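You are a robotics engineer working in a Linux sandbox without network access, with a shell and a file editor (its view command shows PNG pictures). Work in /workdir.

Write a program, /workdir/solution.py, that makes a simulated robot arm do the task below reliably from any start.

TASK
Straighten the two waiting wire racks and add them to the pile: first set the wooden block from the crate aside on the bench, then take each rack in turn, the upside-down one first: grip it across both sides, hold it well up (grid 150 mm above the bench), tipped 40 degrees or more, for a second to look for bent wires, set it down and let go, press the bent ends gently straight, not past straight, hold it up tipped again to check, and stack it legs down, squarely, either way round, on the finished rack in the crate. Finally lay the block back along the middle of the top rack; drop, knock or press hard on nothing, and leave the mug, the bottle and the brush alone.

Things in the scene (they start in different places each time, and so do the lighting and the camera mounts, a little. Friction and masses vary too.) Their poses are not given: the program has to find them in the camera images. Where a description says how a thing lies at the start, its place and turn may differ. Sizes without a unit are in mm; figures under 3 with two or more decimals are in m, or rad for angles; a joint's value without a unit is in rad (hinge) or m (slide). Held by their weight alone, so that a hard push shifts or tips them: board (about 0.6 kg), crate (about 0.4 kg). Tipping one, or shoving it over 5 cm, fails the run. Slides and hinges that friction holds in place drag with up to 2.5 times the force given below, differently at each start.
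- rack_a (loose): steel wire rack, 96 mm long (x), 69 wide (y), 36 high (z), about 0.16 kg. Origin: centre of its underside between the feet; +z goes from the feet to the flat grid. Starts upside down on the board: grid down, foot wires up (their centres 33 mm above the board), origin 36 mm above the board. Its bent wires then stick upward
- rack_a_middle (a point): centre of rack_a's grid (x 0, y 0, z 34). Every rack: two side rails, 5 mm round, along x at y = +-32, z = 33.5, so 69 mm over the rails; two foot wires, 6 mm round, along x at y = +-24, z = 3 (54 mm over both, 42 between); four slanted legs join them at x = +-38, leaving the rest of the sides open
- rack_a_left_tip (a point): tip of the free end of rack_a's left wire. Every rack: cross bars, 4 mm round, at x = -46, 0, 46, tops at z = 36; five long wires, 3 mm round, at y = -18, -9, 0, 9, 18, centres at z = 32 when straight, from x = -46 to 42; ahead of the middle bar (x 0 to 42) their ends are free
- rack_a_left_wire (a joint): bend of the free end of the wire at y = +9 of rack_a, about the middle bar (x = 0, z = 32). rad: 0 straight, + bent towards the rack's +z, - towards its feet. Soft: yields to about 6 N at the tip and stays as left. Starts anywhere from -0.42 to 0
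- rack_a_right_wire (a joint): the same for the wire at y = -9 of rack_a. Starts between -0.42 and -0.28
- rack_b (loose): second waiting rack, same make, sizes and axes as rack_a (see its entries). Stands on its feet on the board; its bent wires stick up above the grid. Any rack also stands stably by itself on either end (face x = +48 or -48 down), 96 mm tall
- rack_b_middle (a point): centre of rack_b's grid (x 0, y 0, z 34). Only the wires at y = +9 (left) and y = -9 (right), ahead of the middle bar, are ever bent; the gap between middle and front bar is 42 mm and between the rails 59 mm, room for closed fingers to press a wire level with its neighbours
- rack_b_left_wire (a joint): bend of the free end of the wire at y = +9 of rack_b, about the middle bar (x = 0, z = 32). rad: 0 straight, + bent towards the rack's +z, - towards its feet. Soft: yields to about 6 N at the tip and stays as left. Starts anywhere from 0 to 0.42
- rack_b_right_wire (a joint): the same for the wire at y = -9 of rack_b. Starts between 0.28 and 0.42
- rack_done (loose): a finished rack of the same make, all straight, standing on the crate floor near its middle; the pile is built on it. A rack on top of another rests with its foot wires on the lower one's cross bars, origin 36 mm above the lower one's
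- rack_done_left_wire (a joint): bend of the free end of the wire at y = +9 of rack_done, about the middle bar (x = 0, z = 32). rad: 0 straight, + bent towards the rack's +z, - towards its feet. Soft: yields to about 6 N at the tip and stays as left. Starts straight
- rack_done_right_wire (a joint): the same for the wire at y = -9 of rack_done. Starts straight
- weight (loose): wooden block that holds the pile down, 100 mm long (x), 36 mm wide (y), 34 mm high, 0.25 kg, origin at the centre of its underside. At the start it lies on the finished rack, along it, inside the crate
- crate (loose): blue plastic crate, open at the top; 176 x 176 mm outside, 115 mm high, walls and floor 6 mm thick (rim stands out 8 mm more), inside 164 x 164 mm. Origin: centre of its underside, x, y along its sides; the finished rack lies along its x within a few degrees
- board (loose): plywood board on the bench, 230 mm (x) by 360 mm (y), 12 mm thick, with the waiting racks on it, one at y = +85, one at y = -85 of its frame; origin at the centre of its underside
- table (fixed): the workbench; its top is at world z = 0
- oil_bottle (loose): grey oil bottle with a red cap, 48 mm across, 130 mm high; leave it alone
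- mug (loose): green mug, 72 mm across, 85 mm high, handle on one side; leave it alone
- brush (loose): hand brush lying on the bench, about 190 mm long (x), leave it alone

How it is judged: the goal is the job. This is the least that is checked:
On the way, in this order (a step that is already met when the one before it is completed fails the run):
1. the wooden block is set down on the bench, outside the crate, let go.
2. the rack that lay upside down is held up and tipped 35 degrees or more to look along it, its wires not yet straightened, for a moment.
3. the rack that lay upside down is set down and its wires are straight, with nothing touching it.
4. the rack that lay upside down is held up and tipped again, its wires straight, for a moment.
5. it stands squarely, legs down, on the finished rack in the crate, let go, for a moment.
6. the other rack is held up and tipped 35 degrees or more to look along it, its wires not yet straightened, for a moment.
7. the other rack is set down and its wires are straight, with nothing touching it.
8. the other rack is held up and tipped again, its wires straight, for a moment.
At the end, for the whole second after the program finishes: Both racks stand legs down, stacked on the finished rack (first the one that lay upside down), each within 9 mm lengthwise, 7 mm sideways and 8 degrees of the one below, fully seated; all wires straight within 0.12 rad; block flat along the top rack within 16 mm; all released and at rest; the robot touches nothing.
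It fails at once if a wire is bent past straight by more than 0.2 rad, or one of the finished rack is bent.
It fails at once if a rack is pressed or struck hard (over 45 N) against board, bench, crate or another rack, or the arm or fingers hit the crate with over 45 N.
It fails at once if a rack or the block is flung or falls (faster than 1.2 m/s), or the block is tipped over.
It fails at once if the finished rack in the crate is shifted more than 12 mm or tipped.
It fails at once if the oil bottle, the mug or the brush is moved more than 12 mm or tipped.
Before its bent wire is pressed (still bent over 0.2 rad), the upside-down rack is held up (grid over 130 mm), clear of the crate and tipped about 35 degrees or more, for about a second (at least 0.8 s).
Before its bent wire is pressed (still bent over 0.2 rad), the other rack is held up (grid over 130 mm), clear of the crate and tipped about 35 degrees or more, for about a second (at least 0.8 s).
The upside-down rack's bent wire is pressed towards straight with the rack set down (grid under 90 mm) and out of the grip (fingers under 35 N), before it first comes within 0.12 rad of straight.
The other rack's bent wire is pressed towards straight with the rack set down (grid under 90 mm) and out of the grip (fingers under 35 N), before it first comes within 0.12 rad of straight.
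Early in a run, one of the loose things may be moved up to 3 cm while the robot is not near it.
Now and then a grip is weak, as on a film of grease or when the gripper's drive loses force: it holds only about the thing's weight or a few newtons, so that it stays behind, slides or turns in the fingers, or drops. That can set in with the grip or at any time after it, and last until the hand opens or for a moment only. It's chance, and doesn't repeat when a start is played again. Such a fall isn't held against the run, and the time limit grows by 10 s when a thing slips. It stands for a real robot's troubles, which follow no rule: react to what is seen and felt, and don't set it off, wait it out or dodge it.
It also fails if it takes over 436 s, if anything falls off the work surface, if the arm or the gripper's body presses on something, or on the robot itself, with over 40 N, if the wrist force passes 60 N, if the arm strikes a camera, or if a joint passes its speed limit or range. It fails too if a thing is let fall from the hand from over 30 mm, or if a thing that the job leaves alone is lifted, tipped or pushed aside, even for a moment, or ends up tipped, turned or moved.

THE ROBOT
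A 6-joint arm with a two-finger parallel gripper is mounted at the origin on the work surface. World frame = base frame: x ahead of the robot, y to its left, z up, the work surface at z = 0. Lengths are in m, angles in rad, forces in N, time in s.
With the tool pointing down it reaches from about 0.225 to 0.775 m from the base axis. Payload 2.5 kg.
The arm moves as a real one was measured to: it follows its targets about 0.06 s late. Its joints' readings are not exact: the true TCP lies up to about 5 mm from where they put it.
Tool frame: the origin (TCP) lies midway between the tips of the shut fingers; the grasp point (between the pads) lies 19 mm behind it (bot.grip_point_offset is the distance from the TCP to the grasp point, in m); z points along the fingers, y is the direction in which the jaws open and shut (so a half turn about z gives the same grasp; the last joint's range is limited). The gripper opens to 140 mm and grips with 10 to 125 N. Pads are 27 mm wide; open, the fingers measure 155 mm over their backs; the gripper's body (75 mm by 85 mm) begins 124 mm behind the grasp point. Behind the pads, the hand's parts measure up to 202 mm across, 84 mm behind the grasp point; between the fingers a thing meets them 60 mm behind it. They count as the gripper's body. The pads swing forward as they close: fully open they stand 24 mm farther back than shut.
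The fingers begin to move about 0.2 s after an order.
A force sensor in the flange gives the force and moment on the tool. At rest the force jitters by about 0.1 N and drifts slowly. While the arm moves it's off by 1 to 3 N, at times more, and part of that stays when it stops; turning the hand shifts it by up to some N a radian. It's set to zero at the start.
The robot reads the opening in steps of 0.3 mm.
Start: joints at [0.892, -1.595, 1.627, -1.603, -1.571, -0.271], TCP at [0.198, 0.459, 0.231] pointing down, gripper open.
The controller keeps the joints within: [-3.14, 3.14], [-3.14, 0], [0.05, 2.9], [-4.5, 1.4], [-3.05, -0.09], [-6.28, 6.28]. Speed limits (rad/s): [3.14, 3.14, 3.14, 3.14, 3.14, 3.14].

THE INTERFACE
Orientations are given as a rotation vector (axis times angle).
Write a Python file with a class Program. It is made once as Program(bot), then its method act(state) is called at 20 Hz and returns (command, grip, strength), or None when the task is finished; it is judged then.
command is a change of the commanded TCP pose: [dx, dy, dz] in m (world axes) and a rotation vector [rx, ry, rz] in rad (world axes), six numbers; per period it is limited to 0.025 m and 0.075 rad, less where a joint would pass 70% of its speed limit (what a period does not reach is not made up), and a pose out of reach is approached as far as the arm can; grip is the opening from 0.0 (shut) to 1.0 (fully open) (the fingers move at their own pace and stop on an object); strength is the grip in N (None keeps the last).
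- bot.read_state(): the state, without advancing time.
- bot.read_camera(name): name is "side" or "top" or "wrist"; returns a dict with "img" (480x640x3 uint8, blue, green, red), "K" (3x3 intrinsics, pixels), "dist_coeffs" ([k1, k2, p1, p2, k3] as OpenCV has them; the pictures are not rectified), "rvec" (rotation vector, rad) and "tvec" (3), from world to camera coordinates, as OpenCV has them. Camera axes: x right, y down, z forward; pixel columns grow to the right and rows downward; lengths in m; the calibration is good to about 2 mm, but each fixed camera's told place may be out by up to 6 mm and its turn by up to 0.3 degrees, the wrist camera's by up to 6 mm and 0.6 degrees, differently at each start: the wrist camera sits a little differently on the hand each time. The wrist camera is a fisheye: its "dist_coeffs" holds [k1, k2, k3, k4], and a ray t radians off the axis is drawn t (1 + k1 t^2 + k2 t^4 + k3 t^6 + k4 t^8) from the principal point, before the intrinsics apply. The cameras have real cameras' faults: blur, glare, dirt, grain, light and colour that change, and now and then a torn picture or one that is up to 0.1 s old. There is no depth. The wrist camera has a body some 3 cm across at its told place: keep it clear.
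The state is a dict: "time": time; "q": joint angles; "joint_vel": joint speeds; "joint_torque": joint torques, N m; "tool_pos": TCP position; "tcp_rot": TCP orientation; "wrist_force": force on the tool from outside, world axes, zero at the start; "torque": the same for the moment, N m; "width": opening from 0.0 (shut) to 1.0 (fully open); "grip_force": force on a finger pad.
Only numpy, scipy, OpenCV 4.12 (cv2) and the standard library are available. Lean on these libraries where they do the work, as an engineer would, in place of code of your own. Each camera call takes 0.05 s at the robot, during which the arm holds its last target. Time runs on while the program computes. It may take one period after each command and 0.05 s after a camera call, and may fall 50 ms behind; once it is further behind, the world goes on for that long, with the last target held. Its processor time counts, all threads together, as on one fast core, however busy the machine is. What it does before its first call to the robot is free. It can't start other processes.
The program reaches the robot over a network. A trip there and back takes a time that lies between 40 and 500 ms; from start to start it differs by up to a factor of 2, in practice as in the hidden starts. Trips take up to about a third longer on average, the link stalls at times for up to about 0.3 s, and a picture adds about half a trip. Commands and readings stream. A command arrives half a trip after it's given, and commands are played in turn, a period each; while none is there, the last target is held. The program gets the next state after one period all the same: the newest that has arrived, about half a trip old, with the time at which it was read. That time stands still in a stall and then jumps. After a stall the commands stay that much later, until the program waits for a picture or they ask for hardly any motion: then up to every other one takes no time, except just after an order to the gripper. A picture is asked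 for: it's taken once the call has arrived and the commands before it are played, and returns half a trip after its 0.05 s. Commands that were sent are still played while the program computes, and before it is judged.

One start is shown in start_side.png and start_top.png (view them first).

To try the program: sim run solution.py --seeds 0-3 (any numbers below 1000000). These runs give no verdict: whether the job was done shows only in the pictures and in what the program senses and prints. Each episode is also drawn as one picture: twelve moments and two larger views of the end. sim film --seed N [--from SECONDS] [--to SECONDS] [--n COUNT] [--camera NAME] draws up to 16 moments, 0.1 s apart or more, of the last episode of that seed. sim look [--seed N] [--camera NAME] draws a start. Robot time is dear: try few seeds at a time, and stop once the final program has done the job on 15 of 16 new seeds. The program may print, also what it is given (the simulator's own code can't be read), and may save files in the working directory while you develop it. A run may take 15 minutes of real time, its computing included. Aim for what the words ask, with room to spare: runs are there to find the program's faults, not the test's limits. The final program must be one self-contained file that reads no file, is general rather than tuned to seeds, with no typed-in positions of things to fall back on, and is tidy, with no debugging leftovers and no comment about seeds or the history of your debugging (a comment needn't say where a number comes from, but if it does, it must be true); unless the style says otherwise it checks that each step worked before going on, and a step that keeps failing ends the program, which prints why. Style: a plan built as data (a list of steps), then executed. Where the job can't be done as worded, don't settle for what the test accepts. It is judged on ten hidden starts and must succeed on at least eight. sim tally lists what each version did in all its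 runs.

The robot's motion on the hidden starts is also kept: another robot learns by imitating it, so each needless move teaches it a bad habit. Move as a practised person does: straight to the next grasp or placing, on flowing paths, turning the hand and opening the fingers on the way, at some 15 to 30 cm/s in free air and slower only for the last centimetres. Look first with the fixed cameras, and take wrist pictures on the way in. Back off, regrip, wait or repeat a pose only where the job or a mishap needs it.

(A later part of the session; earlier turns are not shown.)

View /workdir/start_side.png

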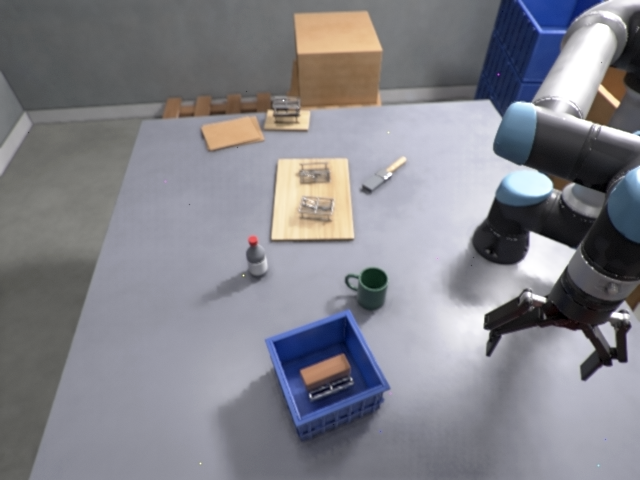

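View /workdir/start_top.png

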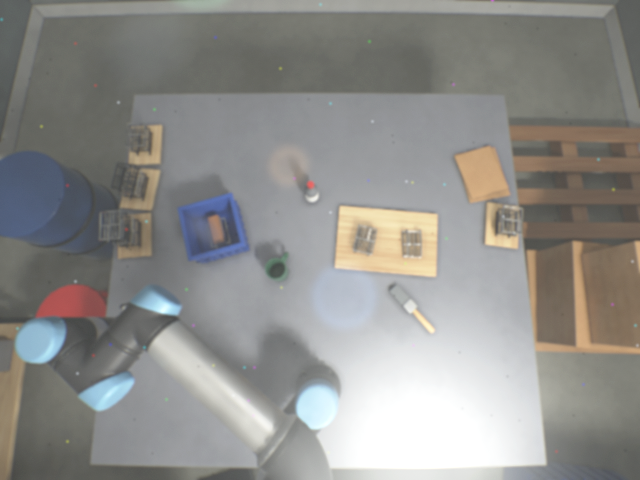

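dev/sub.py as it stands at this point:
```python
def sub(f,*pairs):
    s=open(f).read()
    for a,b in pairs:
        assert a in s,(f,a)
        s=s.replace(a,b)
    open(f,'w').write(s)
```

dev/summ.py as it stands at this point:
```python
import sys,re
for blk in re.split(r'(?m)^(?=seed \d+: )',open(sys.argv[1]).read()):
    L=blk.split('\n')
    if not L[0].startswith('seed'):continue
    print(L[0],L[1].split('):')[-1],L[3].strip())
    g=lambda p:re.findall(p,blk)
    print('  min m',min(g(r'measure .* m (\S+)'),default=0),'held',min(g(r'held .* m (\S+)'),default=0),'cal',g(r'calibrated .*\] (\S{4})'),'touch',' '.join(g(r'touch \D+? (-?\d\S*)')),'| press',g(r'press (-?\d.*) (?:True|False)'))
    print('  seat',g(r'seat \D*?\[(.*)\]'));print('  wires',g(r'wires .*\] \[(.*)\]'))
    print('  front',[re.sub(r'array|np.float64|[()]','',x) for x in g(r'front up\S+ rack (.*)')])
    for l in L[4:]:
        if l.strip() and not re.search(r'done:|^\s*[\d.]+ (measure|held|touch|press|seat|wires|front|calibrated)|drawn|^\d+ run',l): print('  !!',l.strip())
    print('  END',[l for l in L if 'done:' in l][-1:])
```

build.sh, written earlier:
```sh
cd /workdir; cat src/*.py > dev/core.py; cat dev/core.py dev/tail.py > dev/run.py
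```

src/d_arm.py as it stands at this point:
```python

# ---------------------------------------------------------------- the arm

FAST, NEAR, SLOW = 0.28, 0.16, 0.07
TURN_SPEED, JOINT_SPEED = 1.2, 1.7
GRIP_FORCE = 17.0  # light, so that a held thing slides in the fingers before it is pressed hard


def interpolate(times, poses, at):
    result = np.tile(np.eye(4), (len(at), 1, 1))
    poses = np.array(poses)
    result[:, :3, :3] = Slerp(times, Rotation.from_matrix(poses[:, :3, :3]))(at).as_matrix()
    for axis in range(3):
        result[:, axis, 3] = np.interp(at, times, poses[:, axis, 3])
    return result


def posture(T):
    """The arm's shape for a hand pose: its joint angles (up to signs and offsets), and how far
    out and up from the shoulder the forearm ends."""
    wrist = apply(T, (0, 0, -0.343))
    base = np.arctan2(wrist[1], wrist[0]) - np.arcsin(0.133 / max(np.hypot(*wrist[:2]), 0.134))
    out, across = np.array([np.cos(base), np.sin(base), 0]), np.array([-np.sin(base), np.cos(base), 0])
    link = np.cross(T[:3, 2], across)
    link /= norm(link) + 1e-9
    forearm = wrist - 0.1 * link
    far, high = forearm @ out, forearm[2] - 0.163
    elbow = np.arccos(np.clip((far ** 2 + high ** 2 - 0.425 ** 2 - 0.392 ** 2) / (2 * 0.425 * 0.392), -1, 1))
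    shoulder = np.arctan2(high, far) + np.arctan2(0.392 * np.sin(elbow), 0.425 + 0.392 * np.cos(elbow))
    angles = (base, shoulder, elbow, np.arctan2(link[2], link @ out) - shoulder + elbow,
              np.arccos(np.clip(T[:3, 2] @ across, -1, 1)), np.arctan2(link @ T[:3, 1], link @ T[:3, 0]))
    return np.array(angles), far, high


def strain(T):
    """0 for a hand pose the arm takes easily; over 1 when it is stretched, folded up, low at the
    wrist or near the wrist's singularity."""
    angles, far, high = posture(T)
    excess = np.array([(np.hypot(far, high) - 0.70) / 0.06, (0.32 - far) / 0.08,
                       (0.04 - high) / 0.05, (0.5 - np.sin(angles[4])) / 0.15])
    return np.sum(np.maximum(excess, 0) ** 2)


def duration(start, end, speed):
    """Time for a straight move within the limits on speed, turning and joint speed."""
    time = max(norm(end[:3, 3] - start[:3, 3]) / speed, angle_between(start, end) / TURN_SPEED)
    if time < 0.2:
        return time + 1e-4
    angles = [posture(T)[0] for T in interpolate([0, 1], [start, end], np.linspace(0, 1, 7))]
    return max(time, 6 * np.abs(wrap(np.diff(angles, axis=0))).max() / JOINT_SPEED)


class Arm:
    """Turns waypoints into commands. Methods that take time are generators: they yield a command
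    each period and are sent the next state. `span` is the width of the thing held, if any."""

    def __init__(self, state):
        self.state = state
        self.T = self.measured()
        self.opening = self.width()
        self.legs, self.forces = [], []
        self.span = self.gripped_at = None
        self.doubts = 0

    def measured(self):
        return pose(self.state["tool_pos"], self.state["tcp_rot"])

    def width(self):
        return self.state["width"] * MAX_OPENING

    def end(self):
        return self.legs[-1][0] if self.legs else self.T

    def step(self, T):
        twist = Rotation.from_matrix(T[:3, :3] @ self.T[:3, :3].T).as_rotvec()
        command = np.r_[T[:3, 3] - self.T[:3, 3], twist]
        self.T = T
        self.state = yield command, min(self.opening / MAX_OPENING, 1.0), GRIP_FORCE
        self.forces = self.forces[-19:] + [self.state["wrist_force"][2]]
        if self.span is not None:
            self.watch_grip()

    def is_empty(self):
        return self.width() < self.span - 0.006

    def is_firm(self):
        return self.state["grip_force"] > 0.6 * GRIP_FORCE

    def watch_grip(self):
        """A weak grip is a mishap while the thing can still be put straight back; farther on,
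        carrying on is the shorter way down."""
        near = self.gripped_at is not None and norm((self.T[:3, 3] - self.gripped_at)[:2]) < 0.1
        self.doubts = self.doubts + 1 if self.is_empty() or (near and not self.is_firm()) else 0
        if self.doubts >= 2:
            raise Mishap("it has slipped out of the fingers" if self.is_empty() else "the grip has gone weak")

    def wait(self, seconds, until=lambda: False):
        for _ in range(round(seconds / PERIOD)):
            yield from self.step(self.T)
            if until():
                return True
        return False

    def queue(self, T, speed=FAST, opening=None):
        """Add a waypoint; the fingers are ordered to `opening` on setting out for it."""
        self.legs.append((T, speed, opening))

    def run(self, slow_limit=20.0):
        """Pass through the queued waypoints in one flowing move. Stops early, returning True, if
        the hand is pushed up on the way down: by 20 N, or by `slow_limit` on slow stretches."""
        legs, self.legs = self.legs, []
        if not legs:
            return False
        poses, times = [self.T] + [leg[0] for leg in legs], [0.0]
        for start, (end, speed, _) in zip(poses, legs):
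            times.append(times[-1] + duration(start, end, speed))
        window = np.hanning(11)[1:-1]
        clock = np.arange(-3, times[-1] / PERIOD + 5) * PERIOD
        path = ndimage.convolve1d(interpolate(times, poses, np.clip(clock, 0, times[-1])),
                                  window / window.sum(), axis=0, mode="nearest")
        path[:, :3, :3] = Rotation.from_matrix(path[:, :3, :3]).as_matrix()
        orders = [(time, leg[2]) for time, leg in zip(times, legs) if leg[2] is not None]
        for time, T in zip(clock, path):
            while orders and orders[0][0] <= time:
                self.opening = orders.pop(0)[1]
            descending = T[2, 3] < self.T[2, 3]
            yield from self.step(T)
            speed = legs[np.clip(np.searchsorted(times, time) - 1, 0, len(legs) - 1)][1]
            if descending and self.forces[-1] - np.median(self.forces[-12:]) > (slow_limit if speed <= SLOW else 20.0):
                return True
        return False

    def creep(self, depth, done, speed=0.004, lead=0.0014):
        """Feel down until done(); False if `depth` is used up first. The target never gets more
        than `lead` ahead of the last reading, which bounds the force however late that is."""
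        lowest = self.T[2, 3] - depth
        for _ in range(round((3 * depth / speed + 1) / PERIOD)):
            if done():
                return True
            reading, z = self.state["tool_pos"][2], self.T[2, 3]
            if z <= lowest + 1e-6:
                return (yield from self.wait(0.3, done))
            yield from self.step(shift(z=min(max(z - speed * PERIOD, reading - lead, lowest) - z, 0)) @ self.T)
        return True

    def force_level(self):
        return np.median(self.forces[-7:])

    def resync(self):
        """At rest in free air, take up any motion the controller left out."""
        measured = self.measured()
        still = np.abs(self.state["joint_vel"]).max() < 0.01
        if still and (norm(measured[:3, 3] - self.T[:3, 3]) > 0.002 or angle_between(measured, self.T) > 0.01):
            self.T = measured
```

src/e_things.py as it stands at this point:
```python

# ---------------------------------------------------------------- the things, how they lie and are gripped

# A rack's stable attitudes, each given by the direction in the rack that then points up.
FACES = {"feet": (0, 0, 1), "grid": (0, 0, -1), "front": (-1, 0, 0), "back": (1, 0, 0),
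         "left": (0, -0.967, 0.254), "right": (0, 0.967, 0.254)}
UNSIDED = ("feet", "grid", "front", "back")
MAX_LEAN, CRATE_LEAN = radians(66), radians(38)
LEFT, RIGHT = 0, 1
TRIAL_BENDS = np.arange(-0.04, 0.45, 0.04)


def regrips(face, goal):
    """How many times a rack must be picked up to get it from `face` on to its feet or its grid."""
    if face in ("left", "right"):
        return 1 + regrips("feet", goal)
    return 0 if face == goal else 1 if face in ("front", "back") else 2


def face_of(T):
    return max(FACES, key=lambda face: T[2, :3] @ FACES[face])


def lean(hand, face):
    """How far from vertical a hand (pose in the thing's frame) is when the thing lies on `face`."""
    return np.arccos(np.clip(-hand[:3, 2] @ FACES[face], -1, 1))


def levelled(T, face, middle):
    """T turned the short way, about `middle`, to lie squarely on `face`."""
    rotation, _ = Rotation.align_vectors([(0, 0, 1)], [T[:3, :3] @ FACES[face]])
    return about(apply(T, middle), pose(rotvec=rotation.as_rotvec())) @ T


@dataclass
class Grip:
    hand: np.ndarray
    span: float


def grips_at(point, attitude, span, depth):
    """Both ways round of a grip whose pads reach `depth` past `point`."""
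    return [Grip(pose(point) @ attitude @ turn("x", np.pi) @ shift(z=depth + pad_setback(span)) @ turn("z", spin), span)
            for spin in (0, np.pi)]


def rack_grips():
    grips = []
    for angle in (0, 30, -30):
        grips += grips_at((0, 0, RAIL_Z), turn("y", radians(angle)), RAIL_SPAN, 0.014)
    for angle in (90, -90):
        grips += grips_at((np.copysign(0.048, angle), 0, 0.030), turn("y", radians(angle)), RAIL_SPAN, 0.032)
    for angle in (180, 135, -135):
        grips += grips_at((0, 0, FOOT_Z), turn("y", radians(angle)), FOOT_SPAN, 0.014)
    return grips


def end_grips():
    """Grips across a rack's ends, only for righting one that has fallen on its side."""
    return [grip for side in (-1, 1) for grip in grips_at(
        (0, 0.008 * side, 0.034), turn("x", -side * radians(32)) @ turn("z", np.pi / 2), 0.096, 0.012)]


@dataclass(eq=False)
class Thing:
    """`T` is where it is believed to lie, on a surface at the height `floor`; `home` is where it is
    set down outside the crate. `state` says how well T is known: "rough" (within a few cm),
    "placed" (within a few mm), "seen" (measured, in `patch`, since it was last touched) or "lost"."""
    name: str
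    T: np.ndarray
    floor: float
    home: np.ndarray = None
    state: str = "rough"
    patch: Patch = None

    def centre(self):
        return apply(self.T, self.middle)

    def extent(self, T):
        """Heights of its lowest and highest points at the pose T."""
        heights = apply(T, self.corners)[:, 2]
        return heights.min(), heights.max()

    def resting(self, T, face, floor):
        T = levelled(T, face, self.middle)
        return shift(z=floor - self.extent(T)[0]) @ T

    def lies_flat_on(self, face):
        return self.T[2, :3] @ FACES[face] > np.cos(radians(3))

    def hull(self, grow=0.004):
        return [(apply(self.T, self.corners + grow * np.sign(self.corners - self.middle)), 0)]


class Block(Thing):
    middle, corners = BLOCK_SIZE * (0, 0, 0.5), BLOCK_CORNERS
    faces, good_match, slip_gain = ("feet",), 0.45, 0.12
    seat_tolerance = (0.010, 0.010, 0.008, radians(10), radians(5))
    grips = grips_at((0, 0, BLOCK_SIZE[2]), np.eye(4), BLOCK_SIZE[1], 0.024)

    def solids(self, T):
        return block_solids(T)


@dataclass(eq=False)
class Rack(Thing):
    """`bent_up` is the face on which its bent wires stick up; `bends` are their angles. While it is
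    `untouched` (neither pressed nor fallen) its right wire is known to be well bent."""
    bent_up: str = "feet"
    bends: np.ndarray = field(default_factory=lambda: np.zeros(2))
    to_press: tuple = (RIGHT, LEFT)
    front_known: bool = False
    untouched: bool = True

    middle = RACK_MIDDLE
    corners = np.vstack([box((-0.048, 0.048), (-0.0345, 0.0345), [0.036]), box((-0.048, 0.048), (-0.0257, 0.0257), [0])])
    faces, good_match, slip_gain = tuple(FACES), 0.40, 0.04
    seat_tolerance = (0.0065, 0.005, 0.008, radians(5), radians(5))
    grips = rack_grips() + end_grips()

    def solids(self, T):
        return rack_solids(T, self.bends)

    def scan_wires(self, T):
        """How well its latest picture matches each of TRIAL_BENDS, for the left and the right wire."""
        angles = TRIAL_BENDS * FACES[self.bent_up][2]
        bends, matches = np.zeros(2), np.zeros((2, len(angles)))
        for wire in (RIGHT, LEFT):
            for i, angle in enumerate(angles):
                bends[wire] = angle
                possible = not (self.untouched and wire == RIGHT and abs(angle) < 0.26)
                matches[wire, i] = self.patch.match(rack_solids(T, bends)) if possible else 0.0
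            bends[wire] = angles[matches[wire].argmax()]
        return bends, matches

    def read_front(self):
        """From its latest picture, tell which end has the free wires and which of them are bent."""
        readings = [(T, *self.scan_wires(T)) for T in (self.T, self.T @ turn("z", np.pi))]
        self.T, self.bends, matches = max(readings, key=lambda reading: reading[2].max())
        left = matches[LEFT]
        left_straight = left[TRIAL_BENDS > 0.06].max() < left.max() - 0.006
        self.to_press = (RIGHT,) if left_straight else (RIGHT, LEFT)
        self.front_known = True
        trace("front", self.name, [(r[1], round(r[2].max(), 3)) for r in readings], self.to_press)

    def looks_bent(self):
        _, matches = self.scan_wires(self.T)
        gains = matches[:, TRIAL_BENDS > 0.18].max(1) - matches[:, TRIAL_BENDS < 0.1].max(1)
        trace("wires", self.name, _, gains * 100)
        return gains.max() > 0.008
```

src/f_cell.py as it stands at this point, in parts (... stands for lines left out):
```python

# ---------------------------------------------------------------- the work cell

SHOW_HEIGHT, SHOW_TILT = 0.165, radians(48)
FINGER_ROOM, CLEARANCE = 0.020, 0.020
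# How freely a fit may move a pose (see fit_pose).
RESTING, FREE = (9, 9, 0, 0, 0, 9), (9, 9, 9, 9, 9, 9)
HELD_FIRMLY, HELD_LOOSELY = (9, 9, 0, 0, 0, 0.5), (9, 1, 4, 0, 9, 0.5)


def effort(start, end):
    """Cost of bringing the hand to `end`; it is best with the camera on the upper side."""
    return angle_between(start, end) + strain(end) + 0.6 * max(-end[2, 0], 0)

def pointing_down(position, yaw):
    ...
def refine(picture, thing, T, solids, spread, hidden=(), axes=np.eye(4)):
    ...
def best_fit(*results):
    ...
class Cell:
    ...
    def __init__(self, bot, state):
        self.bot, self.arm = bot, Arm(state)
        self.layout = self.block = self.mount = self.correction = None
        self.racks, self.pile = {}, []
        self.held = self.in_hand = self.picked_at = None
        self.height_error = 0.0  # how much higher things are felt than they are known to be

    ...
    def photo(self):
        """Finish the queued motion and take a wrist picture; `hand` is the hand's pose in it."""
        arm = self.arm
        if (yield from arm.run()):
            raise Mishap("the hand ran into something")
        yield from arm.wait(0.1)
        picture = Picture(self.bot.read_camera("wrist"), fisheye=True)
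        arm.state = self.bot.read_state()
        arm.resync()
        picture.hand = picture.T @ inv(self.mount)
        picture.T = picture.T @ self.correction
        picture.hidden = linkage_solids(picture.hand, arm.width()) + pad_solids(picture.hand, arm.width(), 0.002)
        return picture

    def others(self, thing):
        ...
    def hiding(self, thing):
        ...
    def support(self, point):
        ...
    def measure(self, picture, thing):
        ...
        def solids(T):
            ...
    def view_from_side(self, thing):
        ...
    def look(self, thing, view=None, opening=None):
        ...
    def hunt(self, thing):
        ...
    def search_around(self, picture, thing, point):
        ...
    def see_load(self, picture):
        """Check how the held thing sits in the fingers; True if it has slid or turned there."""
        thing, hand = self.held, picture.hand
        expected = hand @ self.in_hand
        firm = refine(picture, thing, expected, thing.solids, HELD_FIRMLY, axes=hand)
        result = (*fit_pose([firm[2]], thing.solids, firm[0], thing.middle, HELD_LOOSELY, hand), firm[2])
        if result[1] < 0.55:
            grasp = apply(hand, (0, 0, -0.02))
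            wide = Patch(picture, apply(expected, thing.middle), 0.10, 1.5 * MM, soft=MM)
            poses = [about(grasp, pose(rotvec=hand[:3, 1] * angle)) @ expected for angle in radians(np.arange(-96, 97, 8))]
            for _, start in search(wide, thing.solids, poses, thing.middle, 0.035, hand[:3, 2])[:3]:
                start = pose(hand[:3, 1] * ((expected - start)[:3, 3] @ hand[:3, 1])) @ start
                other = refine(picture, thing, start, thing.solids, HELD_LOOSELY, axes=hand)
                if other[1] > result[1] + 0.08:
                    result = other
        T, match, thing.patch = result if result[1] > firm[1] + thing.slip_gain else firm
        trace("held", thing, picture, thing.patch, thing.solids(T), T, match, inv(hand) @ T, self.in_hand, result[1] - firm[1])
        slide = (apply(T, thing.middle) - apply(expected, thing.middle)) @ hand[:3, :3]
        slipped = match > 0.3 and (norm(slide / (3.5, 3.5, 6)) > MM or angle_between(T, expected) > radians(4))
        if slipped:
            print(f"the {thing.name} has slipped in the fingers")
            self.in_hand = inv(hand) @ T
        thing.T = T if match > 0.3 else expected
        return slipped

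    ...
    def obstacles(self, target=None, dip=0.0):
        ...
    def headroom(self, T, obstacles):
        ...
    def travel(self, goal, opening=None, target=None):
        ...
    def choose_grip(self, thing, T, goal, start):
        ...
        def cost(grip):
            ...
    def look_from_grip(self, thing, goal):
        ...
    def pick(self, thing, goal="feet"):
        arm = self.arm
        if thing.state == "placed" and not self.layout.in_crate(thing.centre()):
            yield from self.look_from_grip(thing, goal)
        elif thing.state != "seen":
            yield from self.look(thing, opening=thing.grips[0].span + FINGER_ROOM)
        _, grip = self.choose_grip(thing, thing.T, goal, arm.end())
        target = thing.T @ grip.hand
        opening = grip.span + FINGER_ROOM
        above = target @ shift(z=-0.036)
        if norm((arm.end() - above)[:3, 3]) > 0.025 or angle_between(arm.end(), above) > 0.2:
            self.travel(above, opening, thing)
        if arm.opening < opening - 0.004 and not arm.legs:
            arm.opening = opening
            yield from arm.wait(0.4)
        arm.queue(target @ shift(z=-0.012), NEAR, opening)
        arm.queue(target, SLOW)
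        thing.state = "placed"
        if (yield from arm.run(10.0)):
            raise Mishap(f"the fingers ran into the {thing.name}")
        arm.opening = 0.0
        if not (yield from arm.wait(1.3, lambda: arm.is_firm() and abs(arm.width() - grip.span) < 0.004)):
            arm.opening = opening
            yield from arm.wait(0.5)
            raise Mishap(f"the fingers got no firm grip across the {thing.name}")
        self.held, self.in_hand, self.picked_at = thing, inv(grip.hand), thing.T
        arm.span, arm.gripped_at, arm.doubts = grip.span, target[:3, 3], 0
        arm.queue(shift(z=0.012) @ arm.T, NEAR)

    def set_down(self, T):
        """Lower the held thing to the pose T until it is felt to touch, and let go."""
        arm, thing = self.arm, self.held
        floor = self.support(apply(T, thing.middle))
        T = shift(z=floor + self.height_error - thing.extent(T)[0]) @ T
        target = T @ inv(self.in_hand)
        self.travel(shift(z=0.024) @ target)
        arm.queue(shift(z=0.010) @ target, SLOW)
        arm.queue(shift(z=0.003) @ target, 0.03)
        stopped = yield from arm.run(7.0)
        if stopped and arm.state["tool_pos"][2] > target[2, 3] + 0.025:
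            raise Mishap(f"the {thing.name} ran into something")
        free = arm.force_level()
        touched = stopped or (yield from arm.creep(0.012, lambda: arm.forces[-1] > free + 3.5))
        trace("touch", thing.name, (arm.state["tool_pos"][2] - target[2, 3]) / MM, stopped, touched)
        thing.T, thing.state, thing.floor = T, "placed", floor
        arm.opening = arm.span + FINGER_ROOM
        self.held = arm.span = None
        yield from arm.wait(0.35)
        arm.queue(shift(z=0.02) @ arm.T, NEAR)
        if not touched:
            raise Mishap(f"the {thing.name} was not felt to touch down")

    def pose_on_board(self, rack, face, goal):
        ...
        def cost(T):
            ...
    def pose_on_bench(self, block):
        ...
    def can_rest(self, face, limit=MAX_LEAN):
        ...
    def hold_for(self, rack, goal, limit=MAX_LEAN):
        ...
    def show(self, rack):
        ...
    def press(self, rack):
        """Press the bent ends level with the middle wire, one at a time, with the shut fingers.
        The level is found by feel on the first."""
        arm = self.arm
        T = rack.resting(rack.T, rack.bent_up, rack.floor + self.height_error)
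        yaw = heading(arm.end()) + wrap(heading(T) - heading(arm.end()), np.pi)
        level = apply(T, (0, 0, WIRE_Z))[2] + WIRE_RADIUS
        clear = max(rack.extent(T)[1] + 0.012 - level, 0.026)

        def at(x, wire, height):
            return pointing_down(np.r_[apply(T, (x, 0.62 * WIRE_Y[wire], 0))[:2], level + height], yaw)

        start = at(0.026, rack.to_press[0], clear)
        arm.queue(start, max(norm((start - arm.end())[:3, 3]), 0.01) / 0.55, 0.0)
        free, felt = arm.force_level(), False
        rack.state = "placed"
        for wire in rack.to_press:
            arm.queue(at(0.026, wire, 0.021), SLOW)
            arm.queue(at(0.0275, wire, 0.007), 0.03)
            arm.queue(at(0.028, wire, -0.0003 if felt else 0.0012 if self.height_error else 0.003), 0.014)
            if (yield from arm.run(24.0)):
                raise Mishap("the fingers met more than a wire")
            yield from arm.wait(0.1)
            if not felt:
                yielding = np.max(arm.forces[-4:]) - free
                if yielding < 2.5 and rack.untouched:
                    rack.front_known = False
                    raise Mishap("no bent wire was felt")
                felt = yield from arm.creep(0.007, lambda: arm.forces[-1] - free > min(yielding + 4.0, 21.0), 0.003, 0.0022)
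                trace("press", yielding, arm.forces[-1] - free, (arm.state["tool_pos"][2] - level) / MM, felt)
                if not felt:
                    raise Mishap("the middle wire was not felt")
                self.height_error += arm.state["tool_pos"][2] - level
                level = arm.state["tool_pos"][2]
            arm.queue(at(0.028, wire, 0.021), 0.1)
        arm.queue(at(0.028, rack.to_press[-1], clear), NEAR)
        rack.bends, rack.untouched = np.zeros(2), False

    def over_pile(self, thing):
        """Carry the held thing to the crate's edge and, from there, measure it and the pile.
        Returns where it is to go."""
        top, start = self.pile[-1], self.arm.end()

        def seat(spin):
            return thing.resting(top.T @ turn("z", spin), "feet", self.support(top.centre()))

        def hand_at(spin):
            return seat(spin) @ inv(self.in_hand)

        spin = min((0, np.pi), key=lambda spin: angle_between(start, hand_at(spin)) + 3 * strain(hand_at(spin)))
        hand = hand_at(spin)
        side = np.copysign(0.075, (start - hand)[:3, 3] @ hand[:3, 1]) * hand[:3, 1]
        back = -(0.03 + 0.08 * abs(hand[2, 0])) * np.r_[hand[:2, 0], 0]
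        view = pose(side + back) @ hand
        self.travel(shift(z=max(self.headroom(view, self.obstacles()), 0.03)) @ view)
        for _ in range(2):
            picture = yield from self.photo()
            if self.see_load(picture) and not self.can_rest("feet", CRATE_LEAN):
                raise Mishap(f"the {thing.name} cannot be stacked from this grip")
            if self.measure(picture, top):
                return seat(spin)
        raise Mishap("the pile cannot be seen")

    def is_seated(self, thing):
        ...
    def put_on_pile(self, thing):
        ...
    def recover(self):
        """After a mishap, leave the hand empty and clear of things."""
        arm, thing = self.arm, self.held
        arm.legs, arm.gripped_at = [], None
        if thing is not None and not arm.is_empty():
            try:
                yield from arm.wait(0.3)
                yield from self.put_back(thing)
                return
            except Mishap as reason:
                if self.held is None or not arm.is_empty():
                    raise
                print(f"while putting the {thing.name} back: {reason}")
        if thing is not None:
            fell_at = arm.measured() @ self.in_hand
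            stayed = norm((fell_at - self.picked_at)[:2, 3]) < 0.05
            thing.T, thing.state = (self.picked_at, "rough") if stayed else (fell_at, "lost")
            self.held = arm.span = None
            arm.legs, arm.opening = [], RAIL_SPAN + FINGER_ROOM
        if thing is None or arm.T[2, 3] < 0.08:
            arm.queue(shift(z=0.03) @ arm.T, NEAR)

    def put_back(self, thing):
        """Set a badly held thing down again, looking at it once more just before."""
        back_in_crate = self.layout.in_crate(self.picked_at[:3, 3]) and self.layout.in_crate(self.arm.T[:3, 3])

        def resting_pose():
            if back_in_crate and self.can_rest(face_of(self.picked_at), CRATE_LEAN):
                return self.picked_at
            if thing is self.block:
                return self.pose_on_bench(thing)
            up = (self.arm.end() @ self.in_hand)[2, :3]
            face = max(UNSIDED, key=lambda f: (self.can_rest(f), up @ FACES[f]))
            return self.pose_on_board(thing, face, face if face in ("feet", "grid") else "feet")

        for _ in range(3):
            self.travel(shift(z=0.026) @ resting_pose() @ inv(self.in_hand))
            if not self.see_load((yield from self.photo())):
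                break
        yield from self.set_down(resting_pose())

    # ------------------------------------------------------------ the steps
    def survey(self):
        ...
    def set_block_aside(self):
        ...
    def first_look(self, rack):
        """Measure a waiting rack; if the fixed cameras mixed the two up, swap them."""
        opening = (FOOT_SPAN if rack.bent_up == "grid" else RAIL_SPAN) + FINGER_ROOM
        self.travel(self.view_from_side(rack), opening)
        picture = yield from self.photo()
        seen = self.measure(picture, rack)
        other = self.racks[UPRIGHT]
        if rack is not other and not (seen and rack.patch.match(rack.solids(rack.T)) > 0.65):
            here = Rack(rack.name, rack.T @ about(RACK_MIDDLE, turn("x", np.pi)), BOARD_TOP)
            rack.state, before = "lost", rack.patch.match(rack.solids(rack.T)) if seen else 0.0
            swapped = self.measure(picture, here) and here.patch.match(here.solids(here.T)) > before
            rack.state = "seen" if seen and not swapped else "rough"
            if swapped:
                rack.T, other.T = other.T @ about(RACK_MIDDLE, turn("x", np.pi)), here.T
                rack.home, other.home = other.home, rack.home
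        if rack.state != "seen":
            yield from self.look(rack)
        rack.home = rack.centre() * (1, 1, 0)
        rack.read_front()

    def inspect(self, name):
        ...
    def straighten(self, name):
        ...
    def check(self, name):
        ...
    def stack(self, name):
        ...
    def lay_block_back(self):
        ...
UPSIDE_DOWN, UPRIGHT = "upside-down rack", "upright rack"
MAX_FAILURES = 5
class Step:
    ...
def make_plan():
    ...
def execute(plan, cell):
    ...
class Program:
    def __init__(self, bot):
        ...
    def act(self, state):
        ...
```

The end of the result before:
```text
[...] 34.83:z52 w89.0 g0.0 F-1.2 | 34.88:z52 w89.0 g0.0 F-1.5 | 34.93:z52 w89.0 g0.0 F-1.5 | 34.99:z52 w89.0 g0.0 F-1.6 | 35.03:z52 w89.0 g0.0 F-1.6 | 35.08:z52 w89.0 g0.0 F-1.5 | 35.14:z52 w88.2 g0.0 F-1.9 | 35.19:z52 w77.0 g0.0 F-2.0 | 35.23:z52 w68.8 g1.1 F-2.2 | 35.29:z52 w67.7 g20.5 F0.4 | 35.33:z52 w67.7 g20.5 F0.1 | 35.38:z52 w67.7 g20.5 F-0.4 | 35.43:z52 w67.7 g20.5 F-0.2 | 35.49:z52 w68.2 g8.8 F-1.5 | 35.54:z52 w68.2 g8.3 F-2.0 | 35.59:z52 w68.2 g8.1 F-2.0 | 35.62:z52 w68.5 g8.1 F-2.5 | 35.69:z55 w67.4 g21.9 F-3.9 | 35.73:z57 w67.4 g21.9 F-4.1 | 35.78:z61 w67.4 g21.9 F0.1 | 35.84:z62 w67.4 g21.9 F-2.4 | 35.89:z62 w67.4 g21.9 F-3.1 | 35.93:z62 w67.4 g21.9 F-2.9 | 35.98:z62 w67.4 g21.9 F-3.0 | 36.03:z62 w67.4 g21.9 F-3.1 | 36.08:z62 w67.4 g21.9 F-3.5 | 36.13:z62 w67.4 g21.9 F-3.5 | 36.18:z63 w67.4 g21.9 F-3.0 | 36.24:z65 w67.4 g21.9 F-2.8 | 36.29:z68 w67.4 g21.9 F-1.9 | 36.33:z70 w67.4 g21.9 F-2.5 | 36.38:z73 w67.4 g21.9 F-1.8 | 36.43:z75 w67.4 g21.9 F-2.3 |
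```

```bash
cd /workdir; cat > dev/gs.py <<'E'
import sys,pickle,glob,numpy as np
for f in sorted(glob.glob('data/run_*.pkl'))[int(sys.argv[1]):]:
    SH,SE,LOG=pickle.load(open(f,'rb'));LOG=LOG[:-1]
    G=np.array([s['grip_force'] for s,_ in LOG]);W=np.array([s['width']*140 for s,_ in LOG]);C=np.array([r[1] for _,r in LOG]);Z=np.array([s['tool_pos'][2] for s,_ in LOG]);t=np.array([s['time'] for s,_ in LOG])
    from scipy import ndimage
    L,n=ndimage.label((C==0)&(W>25)&(G>4));o=[]
    for k in range(1,n+1):
        i=np.flatnonzero(L==k)
        if len(i)<15:continue
        i=i[1:];j=i[:np.flatnonzero(Z[i]>Z[i[-1]]+.012)[-1]] if (Z[i]>Z[i[-1]]+.012).any() else i
        if len(j)<3:continue
        o.append('%.0fs %.1f(%+.1f %+.1f) w%.1f(%+.1f %+.1f)'%(t[i[0]],G[j[0]],G[j].min()-G[j[0]],G[j].max()-G[j[0]],W[j[0]],W[j].min()-W[j[0]],W[j].max()-W[j[0]]))
    print(f[9:18],' | '.join(o))
E
python3 dev/gs.py 0
```

```text
224808960 6s 24.2(-0.4 +0.0) w35.1(+0.0 +0.0) | 15s 22.0(-0.0 +0.2) w52.6(+0.0 +0.0) | 35s 24.3(-0.2 +0.0) w52.6(+0.0 +0.0) | 44s 24.5(-0.2 +0.0) w67.4(+0.0 +0.0) | 58s 21.8(+0.0 +0.9) w67.7(-0.3 +0.0) | 76s 21.9(+0.0 +0.8) w67.4(+0.0 +0.0) | 90s 22.6(-0.4 +0.0) w35.1(+0.0 +0.0)
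225960126 6s 19.8(-0.4 +0.0) w35.3(+0.0 +0.0) | 18s 17.6(-0.2 +0.0) w52.9(+0.0 +0.0) | 34s 19.7(-0.2 +0.0) w52.9(+0.0 +0.0) | 43s 20.6(-0.2 +0.0) w67.7(+0.0 +0.0) | 55s 17.6(-0.1 +0.1) w67.7(+0.0 +0.0) | 70s 17.3(-0.4 +0.9) w67.7(+0.0 +0.0) | 83s 18.7(-0.4 +0.0) w35.3(+0.0 +0.0)
225960347 5s 19.7(-0.5 +0.0) w35.3(+0.0 +0.0) | 14s 17.9(-0.2 +0.0) w52.9(+0.0 +0.0) | 34s 19.5(-0.2 +0.0) w52.9(+0.0 +0.0) | 43s 20.5(-0.2 +0.0) w67.7(+0.0 +0.0) | 55s 17.4(-0.1 +0.5) w67.7(+0.0 +0.0) | 69s 17.0(-0.0 +0.7) w68.0(-0.3 +0.0) | 82s 17.5(-0.5 +0.0) w35.3(+0.0 +0.0)
225960435 6s 20.1(-0.3 +0.0) w35.3(+0.0 +0.0) | 15s 18.1(-0.2 +0.0) w52.9(+0.0 +0.0) | 31s 19.6(-0.2 +0.0) w52.9(+0.0 +0.0) | 40s 20.5(-0.2 +0.0) w67.7(+0.0 +0.0) | 52s 17.5(-0.1 +0.1) w67.7(+0.0 +0.0) | 68s 17.4(-0.2 +0.3) w67.7(+0.0 +0.0) | 82s 18.1(-0.4 +0.0) w35.3(+0.0 +0.0)
225960443 5s 19.9(-0.4 +0.0) w35.3(+0.0 +0.0) | 12s 17.7(-0.3 +0.0) w52.9(+0.0 +0.0) | 27s 19.6(-0.3 +0.0) w52.9(+0.0 +0.0) | 36s 20.5(-0.2 +0.0) w67.7(+0.0 +0.0) | 48s 17.6(-0.1 +0.1) w67.7(+0.0 +0.0) | 62s 17.0(+0.0 +0.6) w67.7(+0.0 +0.0) | 74s 17.5(-0.4 +0.0) w35.3(+0.0 +0.0)
226356386 6s 20.3(-0.4 +0.0) w35.3(+0.0 +0.0) | 13s 17.9(-5.6 +2.5) w52.9(-0.5 +0.0) | 28s 19.5(-1.3 +0.0) w52.9(-0.3 +0.0) | 36s 20.5(-0.2 +0.0) w67.7(+0.0 +0.0) | 48s 17.2(-0.1 +0.4) w68.0(-0.3 +0.0) | 63s 16.9(+0.0 +0.8) w68.0(-0.3 +0.0) | 76s 18.3(-0.4 +0.0) w35.3(+0.0 +0.0)
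226356660 5s 20.2(-0.3 +0.0) w35.3(+0.0 +0.0) | 13s 18.2(-0.2 +0.0) w52.9(+0.0 +0.0) | 28s 19.5(-0.2 +0.0) w52.6(+0.0 +0.0) | 37s 20.8(-0.2 +0.0) w67.4(+0.0 +0.0) | 48s 17.5(-0.1 +0.1) w67.7(+0.0 +0.0) | 63s 17.3(-0.1 +0.3) w67.7(+0.0 +0.0) | 75s 18.6(-0.4 +0.0) w35.3(+0.0 +0.0)
226356678 5s 20.5(-0.5 +0.0) w35.1(+0.0 +0.0) | 12s 18.0(-0.3 +0.0) w52.9(+0.0 +0.0) | 28s 19.5(-0.2 +0.0) w52.9(-0.3 +0.0) | 36s 20.5(-0.2 +0.0) w67.7(+0.0 +0.0) | 48s 18.0(-0.2 +0.0) w67.7(+0.0 +0.0) | 61s 17.2(-0.0 +0.5) w67.7(+0.0 +0.0) | 73s 18.7(-0.5 +0.0) w35.3(+0.0 +0.0)
226356743 6s 20.3(-0.3 +0.0) w35.3(+0.0 +0.0) | 15s 18.0(-0.2 +0.0) w52.9(+0.0 +0.0) | 31s 19.2(-0.2 +0.0) w52.9(+0.0 +0.0) | 40s 20.5(-0.2 +0.0) w67.7(+0.0 +0.0) | 52s 17.4(-0.1 +0.2) w67.7(+0.0 +0.0) | 68s 17.0(-0.0 +0.7) w67.7(+0.0 +0.0) | 81s 18.1(-0.4 +0.0) w35.3(+0.0 +0.0)
226476401 5s 20.5(-0.3 +0.0) w35.1(+0.0 +0.0) | 13s 18.1(-0.3 +0.0) w52.9(+0.0 +0.0) | 27s 19.5(-0.2 +0.0) w52.9(-0.3 +0.0) | 35s 20.5(-12.5 +1.3) w67.7(-0.3 +0.8) | 41s 20.5(-0.2 +0.0) w67.7(+0.0 +0.0) | 53s 17.2(-0.0 +0.5) w67.7(+0.0 +0.0) | 67s 17.2(-0.0 +0.5) w67.7(+0.0 +0.0) | 80s 17.5(-0.4 +0.0) w35.3(+0.0 +0.0)
226482286 6s 19.8(-0.4 +0.0) w35.3(+0.0 +0.0) | 15s 17.6(-0.2 +0.0) w52.9(+0.0 +0.0) | 31s 19.6(-0.2 +0.0) w52.6(+0.0 +0.0) | 40s 20.6(-0.2 +0.0) w67.7(+0.0 +0.0) | 53s 16.9(+0.0 +0.7) w68.0(-0.3 +0.0) | 69s 16.9(+0.0 +0.8) w68.0(-0.3 +0.0) | 82s 17.8(-0.2 +0.2) w35.3(+0.0 +0.0)
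226492097 5s 20.2(-0.3 +0.0) w35.3(+0.0 +0.0) | 13s 17.6(-2.2 +1.8) w52.9(-0.8 +0.0) | 27s 19.9(-0.2 +0.0) w52.6(+0.0 +0.0) | 36s 21.0(-0.1 +0.0) w67.7(+0.0 +0.0) | 47s 17.3(-0.1 +0.3) w67.7(+0.0 +0.0) | 62s 17.8(-0.2 +0.0) w67.7(+0.0 +0.0) | 74s 17.6(-0.4 +0.0) w35.3(+0.0 +0.0)
226502652 6s 20.3(-0.4 +0.0) w35.3(+0.0 +0.0) | 14s 17.7(-0.2 +0.0) w52.9(+0.0 +0.0) | 30s 19.5(-0.2 +0.0) w52.9(+0.0 +0.0) | 39s 20.3(-0.2 +0.0) w67.7(+0.0 +0.0) | 51s 17.2(+0.0 +0.5) w67.7(+0.0 +0.0) | 66s 16.9(+0.0 +0.8) w68.0(-0.3 +0.0) | 79s 17.5(-0.3 +0.0) w35.3(+0.0 +0.0)
226697736 5s 20.2(-0.3 +0.0) w35.3(+0.0 +0.0) | 15s 18.2(-0.3 +0.0) w52.9(+0.0 +0.0) | 32s 13.6(-0.2 +0.0) w53.2(+0.0 +0.0) | 42s 14.5(-0.2 +0.0) w68.0(+0.0 +0.0)
226698003 6s 20.2(-0.4 +0.0) w35.3(+0.0 +0.0) | 15s 17.9(-0.3 +0.0) w52.9(+0.0 +0.0) | 33s 13.1(-0.2 +0.0) w53.2(+0.0 +0.0) | 45s 14.3(-0.2 +0.0) w68.0(+0.0 +0.0)
```

```bash
cd /workdir; python3 - <<'E'
import sys;sys.path.insert(0,'dev')
from sub import sub
s=open('src/d_arm.py').read()
a=s.index('    def is_firm(self):');b=s.index('    def wait(self')
s=s[:a]+'''    def hold(self, span):
        self.span, self.firmest, self.shaky, self.doubts = span, 0.0, False, 0

    def watch_grip(self):
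        """The pad force of a sound grip is steady; it dips when the thing slides or the drive weakens."""
        self.doubts = self.doubts + 1 if self.is_empty() else 0
        if self.doubts >= 2:
            raise Mishap("it has slipped out of the fingers")
        self.firmest = max(self.firmest, self.state["grip_force"])
        if self.state["grip_force"] < self.firmest - 0.85 and not self.shaky:
            self.shaky = True
            raise Mishap("the grip has given way")

    def wait_for_fingers(self):
        while self.finger_time > 0:
            yield from self.step(self.T)

'''+s[b:]
open('src/d_arm.py','w').write(s)
sub('src/d_arm.py',("GRIP_FORCE = 17.0  # light,","FINGER_DELAY, FINGER_SPEED = 0.24, 0.26\nGRIP_FORCE = 10.0  # light,"),
("        self.span = self.gripped_at = None\n        self.doubts = 0\n","        self.hold(None)\n"),
("        self.opening = self.width()\n","        self.opening, self.finger_time = self.width(), 0.0\n"),
('''`span` is the width of the thing held, if any."""''','''`span` is the width of the thing held, if any;
    the grip on it is `shaky` once it has given way."""'''),
('''    def step(self, T):
''','''    def open_to(self, opening):
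        if opening != self.opening:
            self.finger_time = FINGER_DELAY + abs(opening - (self.span or self.opening)) / FINGER_SPEED
            self.opening = opening

    def step(self, T):
'''),
("        self.T = T\n","        self.T, self.finger_time = T, self.finger_time - PERIOD\n"),
("self.opening = orders.pop(0)[1]","self.open_to(orders.pop(0)[1])"))
sub('src/e_things.py',("0.45, 0.12","0.45, 0.25"),("0.40, 0.04","0.42, 0.04"))
sub('src/f_cell.py',
("(9, 1, 4, 0, 9, 0.5)","(9, 4, 5, 3, 9, 0.5)"),
("        self.held = self.in_hand = self.picked_at = None\n","        self.held = self.in_hand = self.picked_at = None\n        self.stacking = False\n"),
("        yield from arm.wait(0.1)\n        picture = Picture","        yield from arm.wait(0.1)\n        yield from arm.wait_for_fingers()\n        picture = Picture"),
('''        if result[1] < 0.55:
''','''        if result[1] < 0.55 or self.arm.shaky:
'''),
('''            poses = [about(grasp, pose(rotvec=hand[:3, 1] * angle)) @ expected for angle in radians(np.arange(-96, 97, 8))]
''','''            poses = [about(grasp, pose(rotvec=hand[:3, 1] * pitch) @ pose(rotvec=hand[:3, 0] * roll)) @ expected
                     for pitch in radians(np.arange(-96, 97, 8)) for roll in radians([0, -12, 12])]
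'''),
('''                start = pose(hand[:3, 1] * ((expected - start)[:3, 3] @ hand[:3, 1])) @ start
''',''),
("other[1] > result[1] + 0.08","other[1] > result[1] + 0.05"),
("firm[1] + thing.slip_gain else","firm[1] + (0.015 if self.arm.shaky else thing.slip_gain) else"),
("(3.5, 3.5, 6)","(3.5, 3.5, 4.5)"),
('''            self.in_hand = inv(hand) @ T
''','''            self.in_hand = inv(hand) @ T
        self.arm.shaky |= slipped or match <= 0.3
'''),
('''        if arm.opening < opening - 0.004 and not arm.legs:
            arm.opening = opening
            yield from arm.wait(0.4)
''','''        elif arm.opening < opening - 0.004:
            arm.open_to(opening)
            yield from arm.wait_for_fingers()
'''),
('''        arm.opening = 0.0
        if not (yield from arm.wait(1.3, lambda: arm.is_firm() and abs(arm.width() - grip.span) < 0.004)):
            arm.opening = opening
            yield from arm.wait(0.5)
''','''        arm.open_to(0.0)
        if not (yield from arm.wait(1.3, lambda: arm.state["grip_force"] > 0.8 * GRIP_FORCE
                                    and abs(arm.width() - grip.span) < 0.004)):
            arm.open_to(opening)
            yield from arm.wait_for_fingers()
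'''),
('''        self.held, self.in_hand, self.picked_at = thing, inv(grip.hand), thing.T
        arm.span, arm.gripped_at, arm.doubts = grip.span, target[:3, 3], 0
''','''        self.held, self.in_hand, self.picked_at, self.stacking = thing, inv(grip.hand), thing.T, False
        arm.hold(grip.span)
        arm.finger_time = 0.0
'''),
('''        self.travel(shift(z=0.024) @ target)
        arm.queue(shift(z=0.010) @ target, SLOW)
        arm.queue(shift(z=0.003) @ target, 0.03)
''','''        doubt = 0.012 if arm.shaky else 0.002 + 0.004 * abs(target[2, 0])
        self.travel(shift(z=0.024) @ target)
        arm.queue(shift(z=doubt + 0.008) @ target, SLOW)
        arm.queue(shift(z=doubt) @ target, 0.03)
'''),
('''        free = arm.force_level()
        touched = stopped or (yield from arm.creep(0.012, lambda: arm.forces[-1] > free + 3.5))
''','''        free, arm.shaky = arm.force_level(), True
        touched = stopped or (yield from arm.creep(doubt + 0.010, lambda: arm.forces[-1] > free + 3.5))
'''),
('''        arm.opening = arm.span + FINGER_ROOM
        self.held = arm.span = None
        yield from arm.wait(0.35)
''','''        arm.open_to(arm.span + FINGER_ROOM)
        self.held = arm.span = None
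        yield from arm.wait_for_fingers()
'''),
("arm.queue(at(0.028, rack.to_press[-1], clear), NEAR)","arm.queue(at(0.028, rack.to_press[-1], clear), NEAR, rack.span + FINGER_ROOM)"),
('''        top, start = self.pile[-1], self.arm.end()
''','''        top, start = self.pile[-1], self.arm.end()
        self.stacking = True
'''),
('''                raise Mishap(f"the {thing.name} cannot be stacked''','''                self.stacking = False
                raise Mishap(f"the {thing.name} cannot be stacked'''),
('''        arm.legs, arm.gripped_at = [], None
        if thing is not None and not arm.is_empty():
            try:
                yield from arm.wait(0.3)
                yield from self.put_back(thing)
''','''        arm.legs = []
        if thing is not None and not arm.is_empty():
            arm.shaky = True
            here = arm.T[:2, 3]
            if self.stacking and norm(here - self.layout.crate[:2, 3]) < norm(here - thing.home[:2]):
                return
            try:
                yield from self.put_back(thing)
'''),
('''norm((fell_at - self.picked_at)[:2, 3]) < 0.05''','''norm((fell_at - self.picked_at)[:3, 3]) < 0.07'''),
("            arm.legs, arm.opening = [], RAIL_SPAN + FINGER_ROOM\n","            arm.legs = []\n"),
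('''        """After a mishap, leave the hand empty and clear of things."""''','''        """After a mishap, leave the hand empty and clear of things; only a thing that is most of
        the way to the pile stays in it."""'''),
('''        for _ in range(3):
            self.travel(shift(z=0.026)''','''        yield from self.arm.wait(0.3)
        for _ in range(3):
            self.travel(shift(z=0.026)'''),
("        opening = (FOOT_SPAN if rack.bent_up == \"grid\" else RAIL_SPAN) + FINGER_ROOM\n        self.travel(self.view_from_side(rack), opening)","        self.travel(self.view_from_side(rack), rack.span + FINGER_ROOM)"),
("opening=thing.grips[0].span + FINGER_ROOM","opening=thing.span + FINGER_ROOM"),
)
sub('src/e_things.py',('''    def solids(self, T):
        return rack_solids''','''    @property
    def span(self):
        """Its width where it is gripped from above."""
        return FOOT_SPAN if face_of(self.T) == "grid" else RAIL_SPAN

    def solids(self, T):
        return rack_solids'''),
("    middle, corners = BLOCK_SIZE * (0, 0, 0.5), BLOCK_CORNERS","    middle, corners, span = BLOCK_SIZE * (0, 0, 0.5), BLOCK_CORNERS, BLOCK_SIZE[1]"),
("np.eye(4), BLOCK_SIZE[1], 0.024","np.eye(4), span, 0.024"))
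E
sh dev/build.sh
cat > dev/inj.py <<'E'
# dev only: let go of the load once, DELAY s into the Nth grip, to exercise the recovery code
_P2=Program
class Program(_P2):
    n=0;since=None;held=False;done=False
    def act(s,st):
        r=super().act(st)
        if r is None:return r
        key=round(st['wrist_force'][0]*0+SHOTS[0]['tvec'][0]*1e4) if SHOTS else 0
        held=r[1]==0 and st['width']>.2 and st['grip_force']>7
        if held and not s.held and not s.done: s.n+=1;s.t0=st['time']
        s.held=held
        N,D=CASES[key%len(CASES)]
        if s.since is None and s.n==N and held and st['time']>s.t0+D: s.since=0;s.done=True;print('INJECT',N,D,st['time'],st['tool_pos'])
        if s.since is not None and s.since<3:
            s.since+=1;return r[0],st['width']+.05,r[2]
        return r
E
(cat dev/run.py; echo 'CASES=[(2,2.0),(3,2.0),(4,1.6),(5,2.0),(4,4.6),(1,1.6)]'; cat dev/inj.py) > dev/x.py;  sim run dev/x.py --seeds 20-23 > log2.txt; python3 dev/summ.py log2.txt
```

```text
seed 20: ran (88.85 s, 1.14 s of it while the program computed)  {'wrist_N': 26.72, 'joint_speed': 0.52} id 226950381
  min m 0.59 held 0.50 cal ['0.90'] touch 3.37 0.11 2.72 2.45 0.13 -0.87 -0.67 | press ['15.06 19.07 1.05', '13.34 17.94 0.12']
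  seat ['3.21 0.43 0.   0.32 0.  ', '0.06 0.64 0.   0.13 0.  ', '0.32 0.74 0.   0.14 0.  ']
  wires ['-0.07 -0.53', '-0.16 -0.95', '-0.81 -0.22', '-0.68 -0.43']
  front ['[[-0.32, -0.28], 0.79, [-0.  , -0.28], 0.592] 1, 0', '[[0.08, 0.4 ], 0.834, [0.  , 0.28], 0.729] 1, 0']
  !! INJECT 1 1.6 7.1333 [0.54 0.07 0.07]
  !! 7.6 s  set the block aside: the grip has given way
  END ['     87.4 s  done: lay the block back']
seed 21: ran (97.14 s, 1.52 s of it while the program computed)  {'wrist_N': 30.03, 'joint_speed': 0.5} id 226950008
  min m 0.29 held 0.38 cal ['0.91'] touch 0.42 0.12 3.96 5.1 0.19 -0.23 -0.53 | press ['11.12 15.85 0.85', '13.17 18.32 0.27']
  seat ['4.18 0.11 0.   0.37 0.  ', '1.37 0.05 0.   0.08 0.  ', '0.37 0.24 0.   0.22 0.  ']
  wires ['-0.06 -0.87', '-0.08 -0.83', '-0.35 -0.53', '-0.14 -1.3 ']
  front ['[[-0.4, -0.4], 0.741, [ 0.04, -0.28], 0.559] 1, 0', '[[0.16, 0.4 ], 0.777, [-0.04,  0.44], 0.658] 1, 0']
  !! INJECT 1 1.6 7.5 [0.58 0.12 0.1 ]
  !! 8.0 s  set the block aside: the grip has given way
  !! the block has slipped in the fingers
  !! 36.1 s  check the upside-down rack: the grip has given way
  !! while putting the upside-down rack back: it has slipped out of the fingers
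  END ['     95.6 s  done: lay the block back']
seed 22: ran (87.85 s, 1.54 s of it while the program computed)  {'wrist_N': 27.15, 'joint_speed': 0.52} id 226950279
  min m 0.32 held 0.52 cal ['0.91'] touch -1.12 0.1 1.45 3.5 0.14 -0.87 -0.66 | press ['11.69 15.93 1.0', '13.93 18.32 0.35']
  seat ['1.91 0.53 0.   0.03 0.  ', '0.21 0.48 0.   0.12 0.  ', '0.29 0.68 0.   0.34 0.  ']
  wires [' 0.   -0.81', ' 0.04 -0.77', '-0.97 -0.42', '-1.14 -0.37']
  front ['[[-0.4 , -0.36], 0.75, [-0.04, -0.28], 0.561] 1, 0', '[[0.2 , 0.28], 0.84, [0.  , 0.28], 0.706] 1, 0']
  !! INJECT 1 1.6 6.65 [0.56 0.14 0.1 ]
  !! 7.2 s  set the block aside: the grip has given way
  !! the block has slipped in the fingers
  END ['     86.4 s  done: lay the block back']
seed 23: ran (108.81 s, 6.57 s of it while the program computed)  {'wrist_N': 24.95, 'joint_speed': 0.54} id 226950091
  min m 0.60 held 0.49 cal ['0.91'] touch 0.13 0.12 3.3 3.24 -1.24 2.88 -0.38 -0.67 | press ['6.49 11.47 1.19', '8.95 14.2 -0.48']
  seat ['2.75 0.49 0.   0.08 0.  ', '0.28 0.53 0.   0.14 0.  ', '0.35 0.73 0.   0.01 0.  ']
  wires ['-0.06 -1.15', '-0.08 -1.59', '-0.7  -0.49', '-1.79 -0.53']
  front ['[[-0.12, -0.44], 0.779, [ 0.04, -0.28], 0.631] 1, 0', '[[0.16, 0.4 ], 0.801, [0.  , 0.28], 0.663] 1, 0', '[[0.16, 0.44], 0.782, [0., 0.], 0.728] 1, 0']
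  !! INJECT 5 2.0 50.7167 [ 0.47 -0.16  0.15]
  !! 51.2 s  inspect the upright rack: the grip has given way
  !! while putting the upright rack back: it has slipped out of the fingers
  !! 52.6 hunt upright rack feet m 0.54 [ 498.64 -135.23   25.74] d [  29.64   22.3  -128.89] ang 47.2
  !! the upright rack has slipped in the fingers
  !! 61.5 s  inspect the upright rack: the grip is not firm
  !! 86.0 s  check the upright rack: the grip has given way
  !! while putting the upright rack back: it has slipped out of the fingers
  END ['    107.3 s  done: lay the block back']
```

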